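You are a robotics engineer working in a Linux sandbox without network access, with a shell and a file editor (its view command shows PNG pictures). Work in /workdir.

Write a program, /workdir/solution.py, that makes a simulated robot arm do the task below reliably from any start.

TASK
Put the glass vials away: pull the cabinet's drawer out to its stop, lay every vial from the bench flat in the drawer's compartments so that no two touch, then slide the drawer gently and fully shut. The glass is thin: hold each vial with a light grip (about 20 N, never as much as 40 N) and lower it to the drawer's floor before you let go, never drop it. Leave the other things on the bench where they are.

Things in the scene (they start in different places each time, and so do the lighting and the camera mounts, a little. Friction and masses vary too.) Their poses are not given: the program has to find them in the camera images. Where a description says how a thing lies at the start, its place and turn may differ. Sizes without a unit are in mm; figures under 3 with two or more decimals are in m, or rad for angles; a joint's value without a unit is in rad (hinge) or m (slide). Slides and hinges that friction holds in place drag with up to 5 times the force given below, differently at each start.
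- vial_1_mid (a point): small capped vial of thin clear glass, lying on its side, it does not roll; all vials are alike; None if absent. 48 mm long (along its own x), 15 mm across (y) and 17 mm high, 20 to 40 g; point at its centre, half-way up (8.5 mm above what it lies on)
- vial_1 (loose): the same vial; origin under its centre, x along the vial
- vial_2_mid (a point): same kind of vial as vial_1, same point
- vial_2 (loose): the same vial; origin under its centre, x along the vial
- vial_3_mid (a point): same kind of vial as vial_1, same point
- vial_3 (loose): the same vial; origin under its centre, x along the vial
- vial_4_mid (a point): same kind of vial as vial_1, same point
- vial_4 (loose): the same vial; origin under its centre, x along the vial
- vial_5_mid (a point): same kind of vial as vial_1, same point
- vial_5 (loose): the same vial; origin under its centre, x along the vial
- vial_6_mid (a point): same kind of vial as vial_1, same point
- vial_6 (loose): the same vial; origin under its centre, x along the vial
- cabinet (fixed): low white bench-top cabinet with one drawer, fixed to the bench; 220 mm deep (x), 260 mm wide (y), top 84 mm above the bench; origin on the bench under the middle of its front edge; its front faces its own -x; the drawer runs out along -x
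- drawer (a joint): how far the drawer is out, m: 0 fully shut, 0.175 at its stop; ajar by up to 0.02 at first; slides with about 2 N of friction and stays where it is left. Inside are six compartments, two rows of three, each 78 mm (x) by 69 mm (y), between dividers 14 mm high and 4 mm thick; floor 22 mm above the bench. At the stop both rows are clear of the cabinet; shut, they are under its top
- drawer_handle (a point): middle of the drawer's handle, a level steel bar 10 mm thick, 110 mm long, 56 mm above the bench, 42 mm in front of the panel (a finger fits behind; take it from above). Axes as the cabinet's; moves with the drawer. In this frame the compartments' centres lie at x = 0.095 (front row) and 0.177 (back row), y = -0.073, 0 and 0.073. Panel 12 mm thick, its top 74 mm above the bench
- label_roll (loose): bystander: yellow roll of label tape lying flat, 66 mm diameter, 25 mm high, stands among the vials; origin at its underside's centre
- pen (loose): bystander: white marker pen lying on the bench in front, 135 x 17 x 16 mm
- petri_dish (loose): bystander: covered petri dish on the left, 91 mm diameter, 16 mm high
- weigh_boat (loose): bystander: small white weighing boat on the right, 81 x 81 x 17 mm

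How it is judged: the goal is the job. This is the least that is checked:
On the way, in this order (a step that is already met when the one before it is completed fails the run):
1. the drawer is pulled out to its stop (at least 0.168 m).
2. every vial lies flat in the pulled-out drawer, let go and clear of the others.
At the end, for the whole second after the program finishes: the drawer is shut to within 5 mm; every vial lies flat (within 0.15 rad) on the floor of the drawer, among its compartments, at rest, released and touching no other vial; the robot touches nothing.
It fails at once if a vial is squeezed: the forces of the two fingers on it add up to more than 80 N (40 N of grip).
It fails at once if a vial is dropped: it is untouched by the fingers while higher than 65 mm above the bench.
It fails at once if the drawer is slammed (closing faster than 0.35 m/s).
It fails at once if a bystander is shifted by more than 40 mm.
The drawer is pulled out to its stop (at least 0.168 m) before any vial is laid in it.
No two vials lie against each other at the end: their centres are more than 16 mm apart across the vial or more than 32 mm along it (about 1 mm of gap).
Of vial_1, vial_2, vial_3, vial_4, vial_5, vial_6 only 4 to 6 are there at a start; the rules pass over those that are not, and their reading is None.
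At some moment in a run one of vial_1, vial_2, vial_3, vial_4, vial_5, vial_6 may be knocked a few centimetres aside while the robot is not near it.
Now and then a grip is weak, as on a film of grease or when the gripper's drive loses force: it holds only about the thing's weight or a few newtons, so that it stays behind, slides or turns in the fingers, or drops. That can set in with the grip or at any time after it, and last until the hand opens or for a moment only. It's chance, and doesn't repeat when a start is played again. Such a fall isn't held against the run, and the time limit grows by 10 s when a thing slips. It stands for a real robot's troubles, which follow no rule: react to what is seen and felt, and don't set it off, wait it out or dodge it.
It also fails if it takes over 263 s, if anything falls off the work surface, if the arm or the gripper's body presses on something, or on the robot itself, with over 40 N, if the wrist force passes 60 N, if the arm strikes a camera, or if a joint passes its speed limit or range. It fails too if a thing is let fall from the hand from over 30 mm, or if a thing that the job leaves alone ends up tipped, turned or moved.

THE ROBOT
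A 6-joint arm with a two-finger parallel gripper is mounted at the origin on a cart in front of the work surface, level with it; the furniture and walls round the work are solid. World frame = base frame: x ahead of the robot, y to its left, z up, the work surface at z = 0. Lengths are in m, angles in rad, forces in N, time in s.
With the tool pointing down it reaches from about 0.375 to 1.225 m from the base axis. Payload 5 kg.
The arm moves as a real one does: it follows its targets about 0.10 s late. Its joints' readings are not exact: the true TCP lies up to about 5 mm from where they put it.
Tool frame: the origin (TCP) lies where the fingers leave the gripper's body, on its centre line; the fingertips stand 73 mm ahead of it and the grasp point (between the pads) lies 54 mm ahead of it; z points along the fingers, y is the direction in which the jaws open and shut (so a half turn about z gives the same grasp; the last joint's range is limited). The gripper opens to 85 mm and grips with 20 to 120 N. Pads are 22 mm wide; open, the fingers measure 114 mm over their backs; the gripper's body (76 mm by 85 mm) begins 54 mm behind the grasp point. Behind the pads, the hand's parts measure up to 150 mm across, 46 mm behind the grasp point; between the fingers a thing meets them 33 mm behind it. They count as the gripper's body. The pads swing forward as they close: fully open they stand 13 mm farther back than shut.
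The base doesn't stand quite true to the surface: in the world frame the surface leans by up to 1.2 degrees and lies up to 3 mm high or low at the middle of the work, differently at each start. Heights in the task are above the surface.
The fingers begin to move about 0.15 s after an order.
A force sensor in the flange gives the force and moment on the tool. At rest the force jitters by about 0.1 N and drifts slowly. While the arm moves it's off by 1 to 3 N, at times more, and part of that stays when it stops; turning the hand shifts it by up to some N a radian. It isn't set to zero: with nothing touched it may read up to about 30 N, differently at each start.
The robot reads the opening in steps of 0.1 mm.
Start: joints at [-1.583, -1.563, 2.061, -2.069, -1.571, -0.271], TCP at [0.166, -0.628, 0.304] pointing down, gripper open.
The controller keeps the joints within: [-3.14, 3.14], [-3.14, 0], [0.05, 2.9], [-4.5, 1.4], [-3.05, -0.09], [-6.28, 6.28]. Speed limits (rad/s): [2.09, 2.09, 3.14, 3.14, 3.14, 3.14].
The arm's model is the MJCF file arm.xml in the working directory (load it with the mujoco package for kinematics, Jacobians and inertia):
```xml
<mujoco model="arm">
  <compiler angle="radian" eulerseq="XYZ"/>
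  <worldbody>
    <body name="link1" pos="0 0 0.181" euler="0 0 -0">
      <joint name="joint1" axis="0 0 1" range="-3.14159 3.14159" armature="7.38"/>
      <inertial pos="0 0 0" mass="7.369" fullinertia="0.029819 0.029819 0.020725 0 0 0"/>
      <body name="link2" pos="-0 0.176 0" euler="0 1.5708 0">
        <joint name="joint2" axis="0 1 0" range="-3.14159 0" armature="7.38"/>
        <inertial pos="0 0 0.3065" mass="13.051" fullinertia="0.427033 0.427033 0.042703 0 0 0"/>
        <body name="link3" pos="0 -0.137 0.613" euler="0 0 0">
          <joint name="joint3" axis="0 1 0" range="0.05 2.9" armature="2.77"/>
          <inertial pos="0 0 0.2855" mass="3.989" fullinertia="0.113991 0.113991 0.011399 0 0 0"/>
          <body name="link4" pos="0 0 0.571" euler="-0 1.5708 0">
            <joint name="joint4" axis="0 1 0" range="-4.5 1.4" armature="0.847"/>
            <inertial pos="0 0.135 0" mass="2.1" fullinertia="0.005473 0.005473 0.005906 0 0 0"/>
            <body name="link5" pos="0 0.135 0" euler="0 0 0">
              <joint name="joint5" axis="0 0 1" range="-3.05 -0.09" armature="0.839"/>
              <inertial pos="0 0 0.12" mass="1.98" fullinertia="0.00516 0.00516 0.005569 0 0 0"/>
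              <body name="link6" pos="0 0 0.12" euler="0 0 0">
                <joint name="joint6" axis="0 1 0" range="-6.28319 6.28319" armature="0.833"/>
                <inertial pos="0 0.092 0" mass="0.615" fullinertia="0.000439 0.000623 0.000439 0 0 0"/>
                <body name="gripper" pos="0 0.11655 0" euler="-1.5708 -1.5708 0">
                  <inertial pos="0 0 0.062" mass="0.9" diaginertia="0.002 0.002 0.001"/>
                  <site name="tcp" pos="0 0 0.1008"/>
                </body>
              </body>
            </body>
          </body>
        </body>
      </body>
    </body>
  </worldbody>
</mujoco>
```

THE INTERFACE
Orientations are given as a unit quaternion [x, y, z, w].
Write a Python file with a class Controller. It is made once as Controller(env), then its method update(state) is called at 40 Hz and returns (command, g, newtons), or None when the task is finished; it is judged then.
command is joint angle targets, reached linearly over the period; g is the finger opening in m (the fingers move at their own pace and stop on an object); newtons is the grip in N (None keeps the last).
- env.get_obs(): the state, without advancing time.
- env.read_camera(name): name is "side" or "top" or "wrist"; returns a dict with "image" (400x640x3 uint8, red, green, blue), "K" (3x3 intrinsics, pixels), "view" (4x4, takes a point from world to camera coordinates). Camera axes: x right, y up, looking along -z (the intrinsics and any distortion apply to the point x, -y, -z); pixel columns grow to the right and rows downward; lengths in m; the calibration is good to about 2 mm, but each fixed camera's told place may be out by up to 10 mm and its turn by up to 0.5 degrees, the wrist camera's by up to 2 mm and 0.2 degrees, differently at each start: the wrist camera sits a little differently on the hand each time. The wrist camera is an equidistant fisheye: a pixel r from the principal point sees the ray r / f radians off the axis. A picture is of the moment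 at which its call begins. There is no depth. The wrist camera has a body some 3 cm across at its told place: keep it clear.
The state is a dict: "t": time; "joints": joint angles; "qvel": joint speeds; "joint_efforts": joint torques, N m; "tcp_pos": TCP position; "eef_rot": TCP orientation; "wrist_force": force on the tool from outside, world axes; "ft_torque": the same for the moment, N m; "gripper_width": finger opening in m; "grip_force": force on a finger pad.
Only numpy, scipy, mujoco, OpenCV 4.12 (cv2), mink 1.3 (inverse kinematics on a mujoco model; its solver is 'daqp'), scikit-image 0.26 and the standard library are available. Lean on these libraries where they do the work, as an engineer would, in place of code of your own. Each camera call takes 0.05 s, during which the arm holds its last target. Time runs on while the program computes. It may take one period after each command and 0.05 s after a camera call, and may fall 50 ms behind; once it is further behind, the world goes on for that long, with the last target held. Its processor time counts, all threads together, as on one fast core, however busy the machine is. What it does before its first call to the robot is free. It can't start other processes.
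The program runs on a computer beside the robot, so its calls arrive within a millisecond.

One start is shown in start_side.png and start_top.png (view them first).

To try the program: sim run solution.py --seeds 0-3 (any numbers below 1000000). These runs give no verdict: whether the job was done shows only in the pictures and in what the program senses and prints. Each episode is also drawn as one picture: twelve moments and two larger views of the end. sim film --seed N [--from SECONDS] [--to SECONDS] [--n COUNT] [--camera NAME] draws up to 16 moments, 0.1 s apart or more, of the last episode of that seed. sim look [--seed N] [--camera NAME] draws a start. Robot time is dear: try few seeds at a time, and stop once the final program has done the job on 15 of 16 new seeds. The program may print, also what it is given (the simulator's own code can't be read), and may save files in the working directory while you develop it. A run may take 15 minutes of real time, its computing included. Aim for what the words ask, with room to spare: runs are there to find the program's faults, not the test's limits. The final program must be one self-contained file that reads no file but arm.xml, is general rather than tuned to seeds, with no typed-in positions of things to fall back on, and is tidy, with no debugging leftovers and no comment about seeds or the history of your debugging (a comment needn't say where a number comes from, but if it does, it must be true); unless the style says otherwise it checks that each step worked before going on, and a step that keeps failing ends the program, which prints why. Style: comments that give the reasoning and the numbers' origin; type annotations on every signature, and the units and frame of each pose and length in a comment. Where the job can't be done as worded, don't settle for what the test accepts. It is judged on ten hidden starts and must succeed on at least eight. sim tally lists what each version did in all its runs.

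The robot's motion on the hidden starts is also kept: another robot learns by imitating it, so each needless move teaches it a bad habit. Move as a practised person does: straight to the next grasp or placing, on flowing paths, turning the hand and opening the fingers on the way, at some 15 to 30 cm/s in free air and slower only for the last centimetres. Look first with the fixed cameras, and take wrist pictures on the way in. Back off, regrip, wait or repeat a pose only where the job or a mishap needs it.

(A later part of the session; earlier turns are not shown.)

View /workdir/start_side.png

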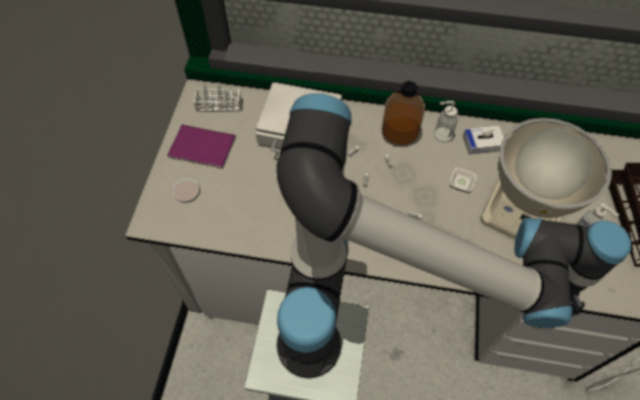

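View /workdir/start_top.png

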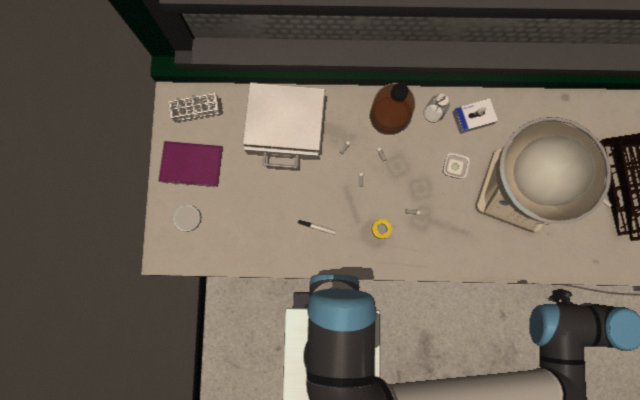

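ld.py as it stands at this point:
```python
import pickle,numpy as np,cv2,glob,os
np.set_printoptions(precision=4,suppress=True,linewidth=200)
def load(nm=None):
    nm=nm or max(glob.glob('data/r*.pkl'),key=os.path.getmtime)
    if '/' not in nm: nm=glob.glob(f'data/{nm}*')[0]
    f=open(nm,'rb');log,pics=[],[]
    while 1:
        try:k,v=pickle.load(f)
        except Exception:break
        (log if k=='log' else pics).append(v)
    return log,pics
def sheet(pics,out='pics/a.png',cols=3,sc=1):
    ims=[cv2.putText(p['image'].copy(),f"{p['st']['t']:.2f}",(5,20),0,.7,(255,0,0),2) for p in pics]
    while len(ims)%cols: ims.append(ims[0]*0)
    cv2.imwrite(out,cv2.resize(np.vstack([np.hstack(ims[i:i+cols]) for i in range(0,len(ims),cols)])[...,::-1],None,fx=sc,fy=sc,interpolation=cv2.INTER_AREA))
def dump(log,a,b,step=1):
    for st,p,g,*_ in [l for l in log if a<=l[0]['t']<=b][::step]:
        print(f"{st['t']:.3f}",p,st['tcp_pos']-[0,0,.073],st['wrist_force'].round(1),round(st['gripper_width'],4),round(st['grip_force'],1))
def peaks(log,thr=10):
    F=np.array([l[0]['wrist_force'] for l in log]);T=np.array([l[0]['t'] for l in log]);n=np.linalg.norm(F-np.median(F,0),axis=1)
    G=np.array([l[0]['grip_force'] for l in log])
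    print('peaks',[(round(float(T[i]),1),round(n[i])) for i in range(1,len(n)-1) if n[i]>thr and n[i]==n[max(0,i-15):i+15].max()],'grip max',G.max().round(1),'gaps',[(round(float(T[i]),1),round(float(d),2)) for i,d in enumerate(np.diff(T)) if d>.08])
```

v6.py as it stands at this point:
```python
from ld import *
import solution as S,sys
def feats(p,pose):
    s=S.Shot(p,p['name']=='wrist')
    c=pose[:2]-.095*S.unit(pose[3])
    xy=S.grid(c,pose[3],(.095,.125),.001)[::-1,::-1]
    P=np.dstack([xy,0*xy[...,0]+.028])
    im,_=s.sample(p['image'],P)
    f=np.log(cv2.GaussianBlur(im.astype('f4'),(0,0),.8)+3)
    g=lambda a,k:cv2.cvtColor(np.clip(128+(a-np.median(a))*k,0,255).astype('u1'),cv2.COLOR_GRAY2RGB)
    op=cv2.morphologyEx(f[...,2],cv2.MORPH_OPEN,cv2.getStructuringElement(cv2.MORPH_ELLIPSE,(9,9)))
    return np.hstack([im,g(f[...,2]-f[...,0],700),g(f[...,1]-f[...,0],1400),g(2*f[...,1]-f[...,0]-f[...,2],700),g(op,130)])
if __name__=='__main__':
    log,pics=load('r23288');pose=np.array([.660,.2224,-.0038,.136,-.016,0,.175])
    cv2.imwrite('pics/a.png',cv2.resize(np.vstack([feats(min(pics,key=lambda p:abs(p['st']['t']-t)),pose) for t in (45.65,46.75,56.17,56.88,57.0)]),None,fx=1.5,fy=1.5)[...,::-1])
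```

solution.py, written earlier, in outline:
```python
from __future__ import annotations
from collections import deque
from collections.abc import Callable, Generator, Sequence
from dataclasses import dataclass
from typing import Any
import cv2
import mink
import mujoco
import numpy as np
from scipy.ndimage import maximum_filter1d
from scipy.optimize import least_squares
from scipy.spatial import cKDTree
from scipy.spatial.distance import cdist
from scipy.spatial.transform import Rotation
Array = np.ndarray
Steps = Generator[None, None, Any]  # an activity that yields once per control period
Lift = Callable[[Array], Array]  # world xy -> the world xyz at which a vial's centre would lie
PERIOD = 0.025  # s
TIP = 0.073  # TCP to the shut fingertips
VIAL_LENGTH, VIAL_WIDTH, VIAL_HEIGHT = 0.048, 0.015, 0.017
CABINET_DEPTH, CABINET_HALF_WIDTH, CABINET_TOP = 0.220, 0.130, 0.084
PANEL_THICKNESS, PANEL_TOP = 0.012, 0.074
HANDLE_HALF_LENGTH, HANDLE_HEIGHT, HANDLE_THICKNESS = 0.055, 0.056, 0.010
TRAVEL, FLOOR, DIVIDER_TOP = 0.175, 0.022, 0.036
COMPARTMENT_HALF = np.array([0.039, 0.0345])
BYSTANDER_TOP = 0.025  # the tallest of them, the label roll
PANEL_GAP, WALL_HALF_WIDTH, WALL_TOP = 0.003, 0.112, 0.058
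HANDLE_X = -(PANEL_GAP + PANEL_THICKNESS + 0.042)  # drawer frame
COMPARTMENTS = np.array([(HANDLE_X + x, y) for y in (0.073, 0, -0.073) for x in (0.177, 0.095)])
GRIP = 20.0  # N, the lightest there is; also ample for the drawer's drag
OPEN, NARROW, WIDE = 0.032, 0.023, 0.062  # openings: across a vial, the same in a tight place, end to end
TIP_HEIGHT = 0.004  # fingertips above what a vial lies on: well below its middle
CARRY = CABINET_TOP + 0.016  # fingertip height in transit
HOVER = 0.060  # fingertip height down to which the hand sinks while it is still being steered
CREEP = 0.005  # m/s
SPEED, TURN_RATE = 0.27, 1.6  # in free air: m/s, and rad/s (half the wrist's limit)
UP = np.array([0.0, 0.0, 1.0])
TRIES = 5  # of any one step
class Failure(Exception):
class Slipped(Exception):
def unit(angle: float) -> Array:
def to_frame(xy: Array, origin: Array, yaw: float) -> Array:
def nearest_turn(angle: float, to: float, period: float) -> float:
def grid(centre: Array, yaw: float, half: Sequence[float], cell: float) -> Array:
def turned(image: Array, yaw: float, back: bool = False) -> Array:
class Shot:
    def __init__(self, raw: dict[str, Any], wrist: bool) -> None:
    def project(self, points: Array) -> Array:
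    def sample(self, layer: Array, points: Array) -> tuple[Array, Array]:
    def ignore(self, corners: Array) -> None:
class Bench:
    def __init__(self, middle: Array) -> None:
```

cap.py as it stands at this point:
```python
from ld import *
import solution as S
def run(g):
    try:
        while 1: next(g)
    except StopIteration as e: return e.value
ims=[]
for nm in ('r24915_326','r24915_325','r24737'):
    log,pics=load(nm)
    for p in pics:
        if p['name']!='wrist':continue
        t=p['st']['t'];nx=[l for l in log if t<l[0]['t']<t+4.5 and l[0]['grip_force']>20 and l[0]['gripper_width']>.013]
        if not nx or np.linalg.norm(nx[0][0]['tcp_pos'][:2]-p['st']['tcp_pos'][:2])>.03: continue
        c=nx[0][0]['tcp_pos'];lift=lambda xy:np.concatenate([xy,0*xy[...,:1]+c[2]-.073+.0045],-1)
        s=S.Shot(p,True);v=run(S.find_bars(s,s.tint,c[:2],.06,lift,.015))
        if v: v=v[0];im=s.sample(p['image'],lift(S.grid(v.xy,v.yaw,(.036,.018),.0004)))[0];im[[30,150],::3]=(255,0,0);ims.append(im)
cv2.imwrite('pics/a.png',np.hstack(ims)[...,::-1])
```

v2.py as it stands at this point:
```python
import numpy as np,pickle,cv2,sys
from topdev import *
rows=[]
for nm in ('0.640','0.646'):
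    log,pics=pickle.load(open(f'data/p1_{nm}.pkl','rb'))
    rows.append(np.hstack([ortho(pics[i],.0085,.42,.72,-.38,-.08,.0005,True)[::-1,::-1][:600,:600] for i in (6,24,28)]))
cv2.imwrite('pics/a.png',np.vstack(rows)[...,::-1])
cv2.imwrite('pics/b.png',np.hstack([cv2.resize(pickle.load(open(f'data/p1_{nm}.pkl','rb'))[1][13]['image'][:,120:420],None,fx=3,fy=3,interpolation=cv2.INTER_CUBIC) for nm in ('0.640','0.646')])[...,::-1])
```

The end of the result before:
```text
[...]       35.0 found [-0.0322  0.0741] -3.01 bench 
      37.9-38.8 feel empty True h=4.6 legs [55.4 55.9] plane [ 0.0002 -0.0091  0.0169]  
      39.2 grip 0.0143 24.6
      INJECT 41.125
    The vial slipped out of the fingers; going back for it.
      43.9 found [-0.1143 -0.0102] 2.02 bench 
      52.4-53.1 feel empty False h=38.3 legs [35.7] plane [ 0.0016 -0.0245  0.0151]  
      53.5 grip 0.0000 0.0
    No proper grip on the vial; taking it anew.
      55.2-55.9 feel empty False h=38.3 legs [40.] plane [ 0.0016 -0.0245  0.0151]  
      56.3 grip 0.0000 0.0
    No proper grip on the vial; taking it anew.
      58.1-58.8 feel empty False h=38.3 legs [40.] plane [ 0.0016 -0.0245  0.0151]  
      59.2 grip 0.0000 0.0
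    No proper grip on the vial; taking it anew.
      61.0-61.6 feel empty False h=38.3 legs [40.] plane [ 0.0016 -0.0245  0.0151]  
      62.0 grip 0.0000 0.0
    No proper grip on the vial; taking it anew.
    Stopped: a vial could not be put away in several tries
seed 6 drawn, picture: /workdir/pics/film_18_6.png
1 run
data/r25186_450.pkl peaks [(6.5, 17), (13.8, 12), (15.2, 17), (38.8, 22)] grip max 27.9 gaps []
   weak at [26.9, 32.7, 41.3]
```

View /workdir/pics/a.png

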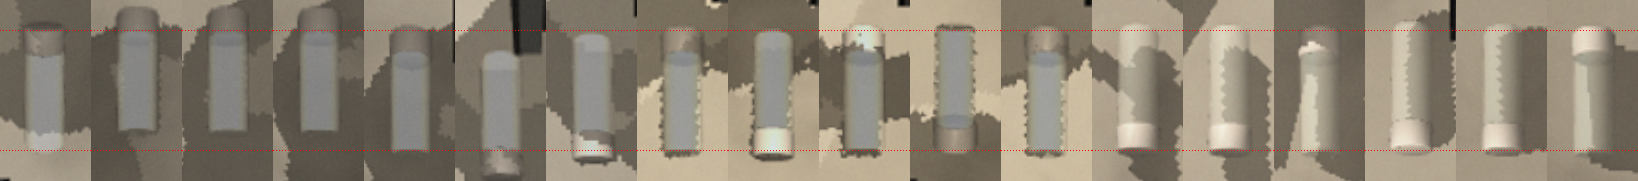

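```bash
cd /workdir; python - <<'E'
from ld import *
log,pics=load()
print([(round(p['st']['t'],1),p['name'][0]) for p in pics])
near=lambda t:min(pics,key=lambda p:abs(p['st']['t']-t))
sheet([near(t) for t in (28.3,30.0,34.7,36.5,37.8,43.6,45.5,50,52.3)])
E
```

View /workdir/pics/a.png

```text
[(0.0, 't'), (2.6, 'w'), (3.0, 'w'), (3.5, 'w'), (10.8, 'w'), (11.2, 'w'), (11.5, 'w'), (16.2, 'w'), (16.6, 'w'), (17.1, 'w'), (23.4, 'w'), (23.8, 'w'), (24.3, 'w'), (28.2, 'w'), (29.2, 'w'), (29.6, 'w'), (30.1, 'w'), (33.9, 'w'), (34.4, 't'), (36.4, 'w'), (36.9, 'w'), (37.3, 'w'), (37.9, 'w'), (42.8, 'w'), (43.3, 't'), (44.0, 'w'), (44.4, 'w'), (44.9, 'w'), (46.5, 'w'), (47.9, 'w'), (48.2, 'w'), (48.7, 'w'), (49.1, 'w'), (50.5, 'w'), (52.2, 'w'), (54.1, 'w'), (54.6, 'w'), (55.1, 'w'), (57.0, 'w'), (57.5, 'w'), (57.9, 'w'), (59.9, 'w'), (60.3, 'w'), (60.8, 'w')]
```

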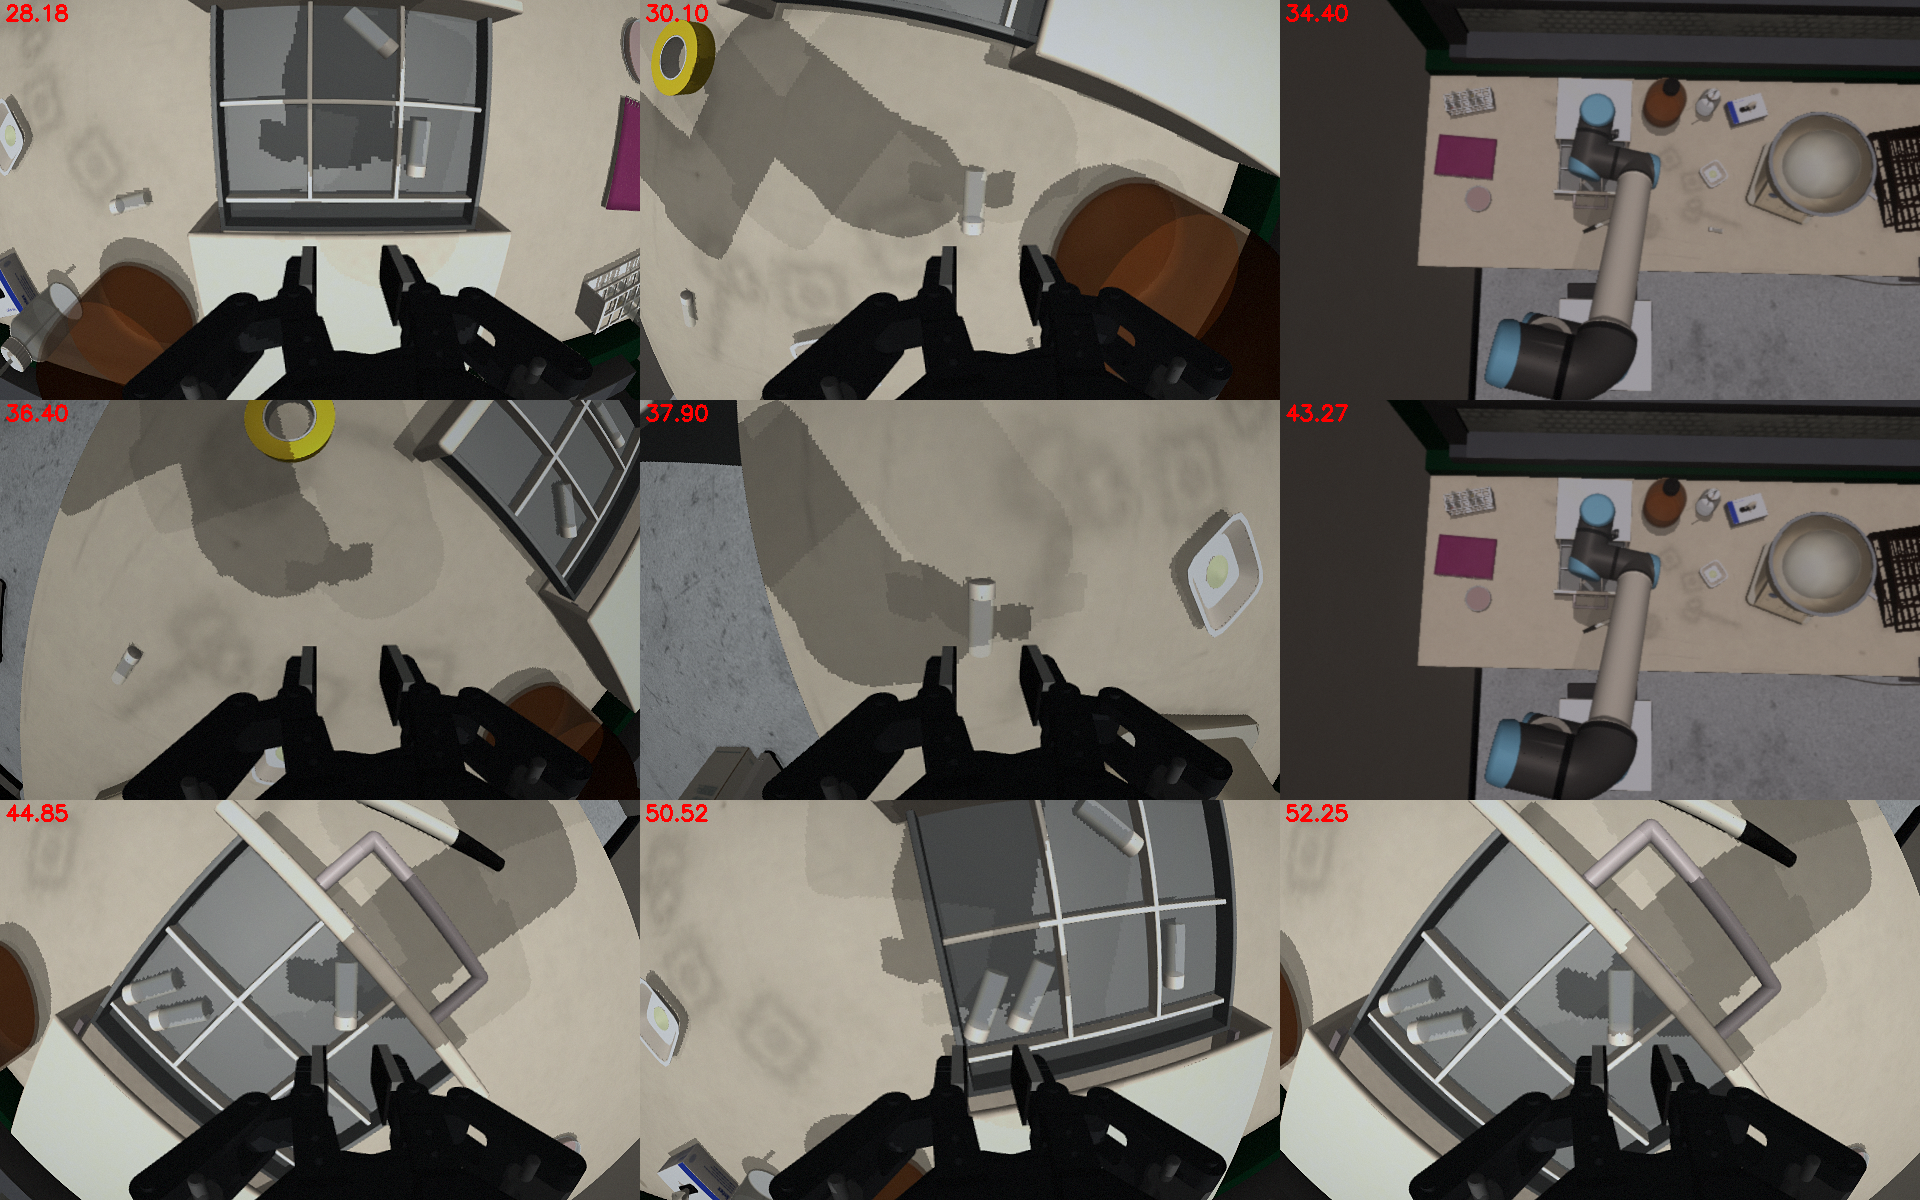

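```bash
cd /workdir; cat > cf.py <<'E'
from ld import *
import solution as S,sys
def run(g):
    try:
        while 1: next(g)
    except StopIteration as e: return e.value
log,pics=load('r25186')
T=[l for l in log if l[4] is not None]
for t in (1,4,10.7,11.15,11.45,11.9): print(t,min(T,key=lambda l:abs(l[0]['t']-t))[4])
ims=[]
for i,t in ((4,11.15),(5,11.45),(6,11.9)):
    p=pics[i];s=S.Shot(p,True);im=p['image'].copy()
    for tt,c in ((10.7,(0,0,255)),(t,(255,0,0))):
        pose=min(T,key=lambda l:abs(l[0]['t']-tt))[4]
        for u in s.project(S.cabinet_to_world(pose,S.edges_at(pose[6]))): cv2.circle(im,tuple(u.round().astype(int).tolist()),1,c,-1)
    ims.append(im)
cv2.imwrite('pics/a.png',np.hstack(ims)[...,::-1])
from v6 import feats
rows=[]
for nm,ts in (('r25186',(33.9,42.8,50.5)),('r24737',(32.67,)),('r24915_326',(42.0,43.1)),('r24915_325',(46.4,))):
    log,pics=load(nm)
    for t in ts:
        pose=min(log,key=lambda l:abs(l[0]['t']-t))[4]
        rows.append(feats(min(pics,key=lambda p:abs(p['st']['t']-t)),pose))
cv2.imwrite('pics/b.png',cv2.resize(np.vstack(rows[:4]),None,fx=1.5,fy=1.5)[...,::-1])
E
python cf.py
```

View /workdir/pics/a.png

View /workdir/pics/b.png

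```text
1 [0.694 0.05  0.    0.    0.    0.    0.017]
4 [0.6945 0.0524 0.     0.     0.     0.     0.017 ]
10.7 [0.6945 0.0524 0.     0.     0.     0.     0.017 ]
11.15 [ 0.6932  0.0385 -0.0046 -0.0192 -0.0106  0.0008  0.0168]
11.45 [ 0.692   0.0365 -0.0039 -0.0165 -0.0164  0.0045  0.0167]
11.9 [ 0.6913  0.0355 -0.0033 -0.0161 -0.0191  0.0049  0.0168]
```

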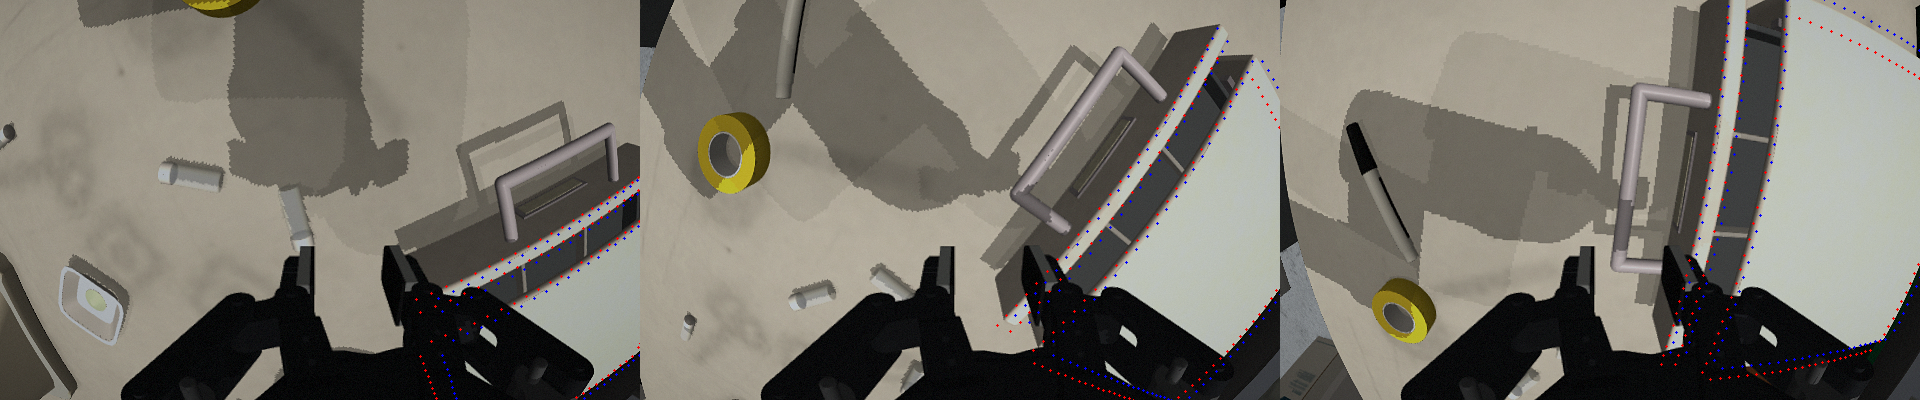

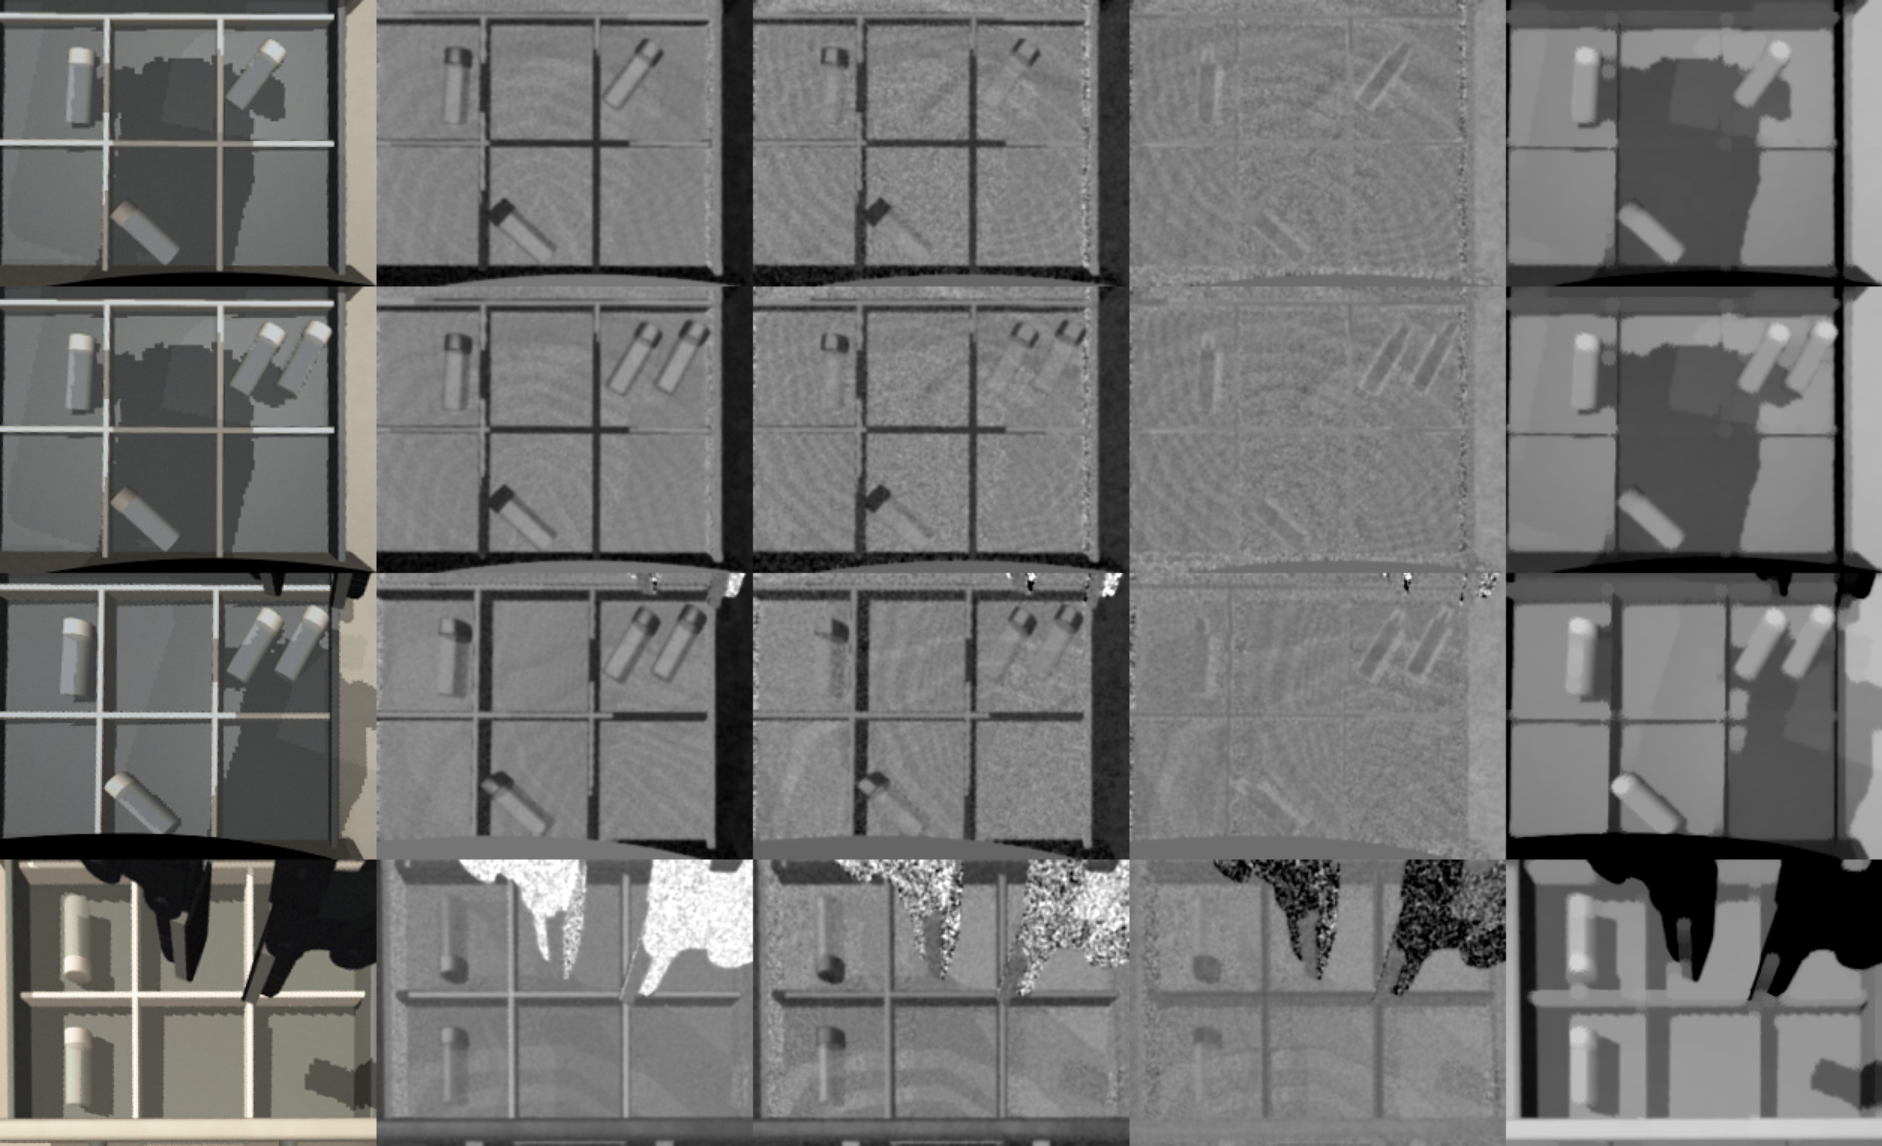

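```bash
cd /workdir; cat > dr.py <<'E'
from ld import *
import solution as S,sys,time
from solution import grid,turned,unit
def detect(shot,centre,yaw0,lift):
    xy=grid(centre,yaw0,(.13,.13),.001)
    im,blind=shot.sample(shot.shade,lift(xy))
    im=cv2.GaussianBlur(cv2.morphologyEx(cv2.GaussianBlur(im,(0,0),.7),cv2.MORPH_OPEN,cv2.getStructuringElement(cv2.MORPH_ELLIPSE,(9,9))),(0,0),.7)
    yaws=np.arange(24)*np.pi/24;sc=[]
    for y in yaws:
        t=turned(im,y)
        gv=cv2.blur(cv2.Sobel(t,-1,1,0,scale=1/8).clip(-.03,.03),(1,19));gu=cv2.blur(cv2.Sobel(t,-1,0,1,scale=1/8).clip(-.03,.03),(9,1))
        k=np.ones((1,3),'u1');k2=np.ones((5,1),'u1')
        L,R,A,B=cv2.dilate(gv,k),cv2.dilate(-gv,k),cv2.dilate(gu,k2),cv2.dilate(-gu,k2)
        parts=[np.roll(L,(9,7),(0,1)),np.roll(L,(-9,7),(0,1)),np.roll(R,(9,-7),(0,1)),np.roll(R,(-9,-7),(0,1)),np.roll(A,24,0),np.roll(B,-24,0)]
        sc.append(turned((np.mean(parts,0)+np.min(parts,0))/.06,y,True))
    best=np.max(sc,0)*~blind;best=cv2.GaussianBlur(best,(3,3),.7)
    out=[]
    for i,j in np.argwhere((best==cv2.dilate(best,np.ones((21,21),'u1')))&(best>.3)):
        if abs(i-130)<80 and abs(j-130)<108: out.append((xy[i,j],yaw0+yaws[np.argmax([s[i,j] for s in sc])],best[i,j]))
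    return out
if __name__=='__main__':
  ims=[]
  for nm in sys.argv[1:]:
    log,pics=load(nm);n=0
    for p in pics[::-1]:
        if p['name']!='wrist':continue
        pose=min(log,key=lambda l:abs(l[0]['t']-p['st']['t']))[4]
        if pose[6]<.17: continue
        s=S.Shot(p,True);c=pose[:2]-.096*unit(pose[3])
        if np.linalg.norm(s.eye[:2]-c)>.11: continue
        lift=lambda xy:np.concatenate([xy,0*xy[...,:1]+pose[2]+.0045+.0305],-1)
        t=time.time();D=detect(s,c,pose[3],lift);t=time.time()-t
        im=s.sample(p['image'],lift(grid(c,pose[3],(.1,.13),.001)))[0].copy()
        for xy,y,sc in D:
            a,b=[S.to_frame(xy+k*.024*unit(y),c,pose[3])[::-1]*1000+[130,100] for k in (-1,1)]
            cv2.line(im,tuple(a.astype(int).tolist()),tuple(b.astype(int).tolist()),(255,0,0));cv2.putText(im,f'{sc:.2f}',tuple(((a+b)/2).astype(int).tolist()),0,.4,(255,255,0))
        ims.append(im);n+=1
        if n>=9:break
  print(t)
  while len(ims)%6: ims.append(ims[0]*0)
  cv2.imwrite('pics/a.png',cv2.resize(np.vstack([np.hstack(ims[i:i+6]) for i in range(0,len(ims),6)]),None,fx=1.2,fy=1.2)[...,::-1])
E
python dr.py r25186 r24737 r24915_326 r24915_325 r24417
```

View /workdir/pics/a.png

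```text
0.15966129302978516
```

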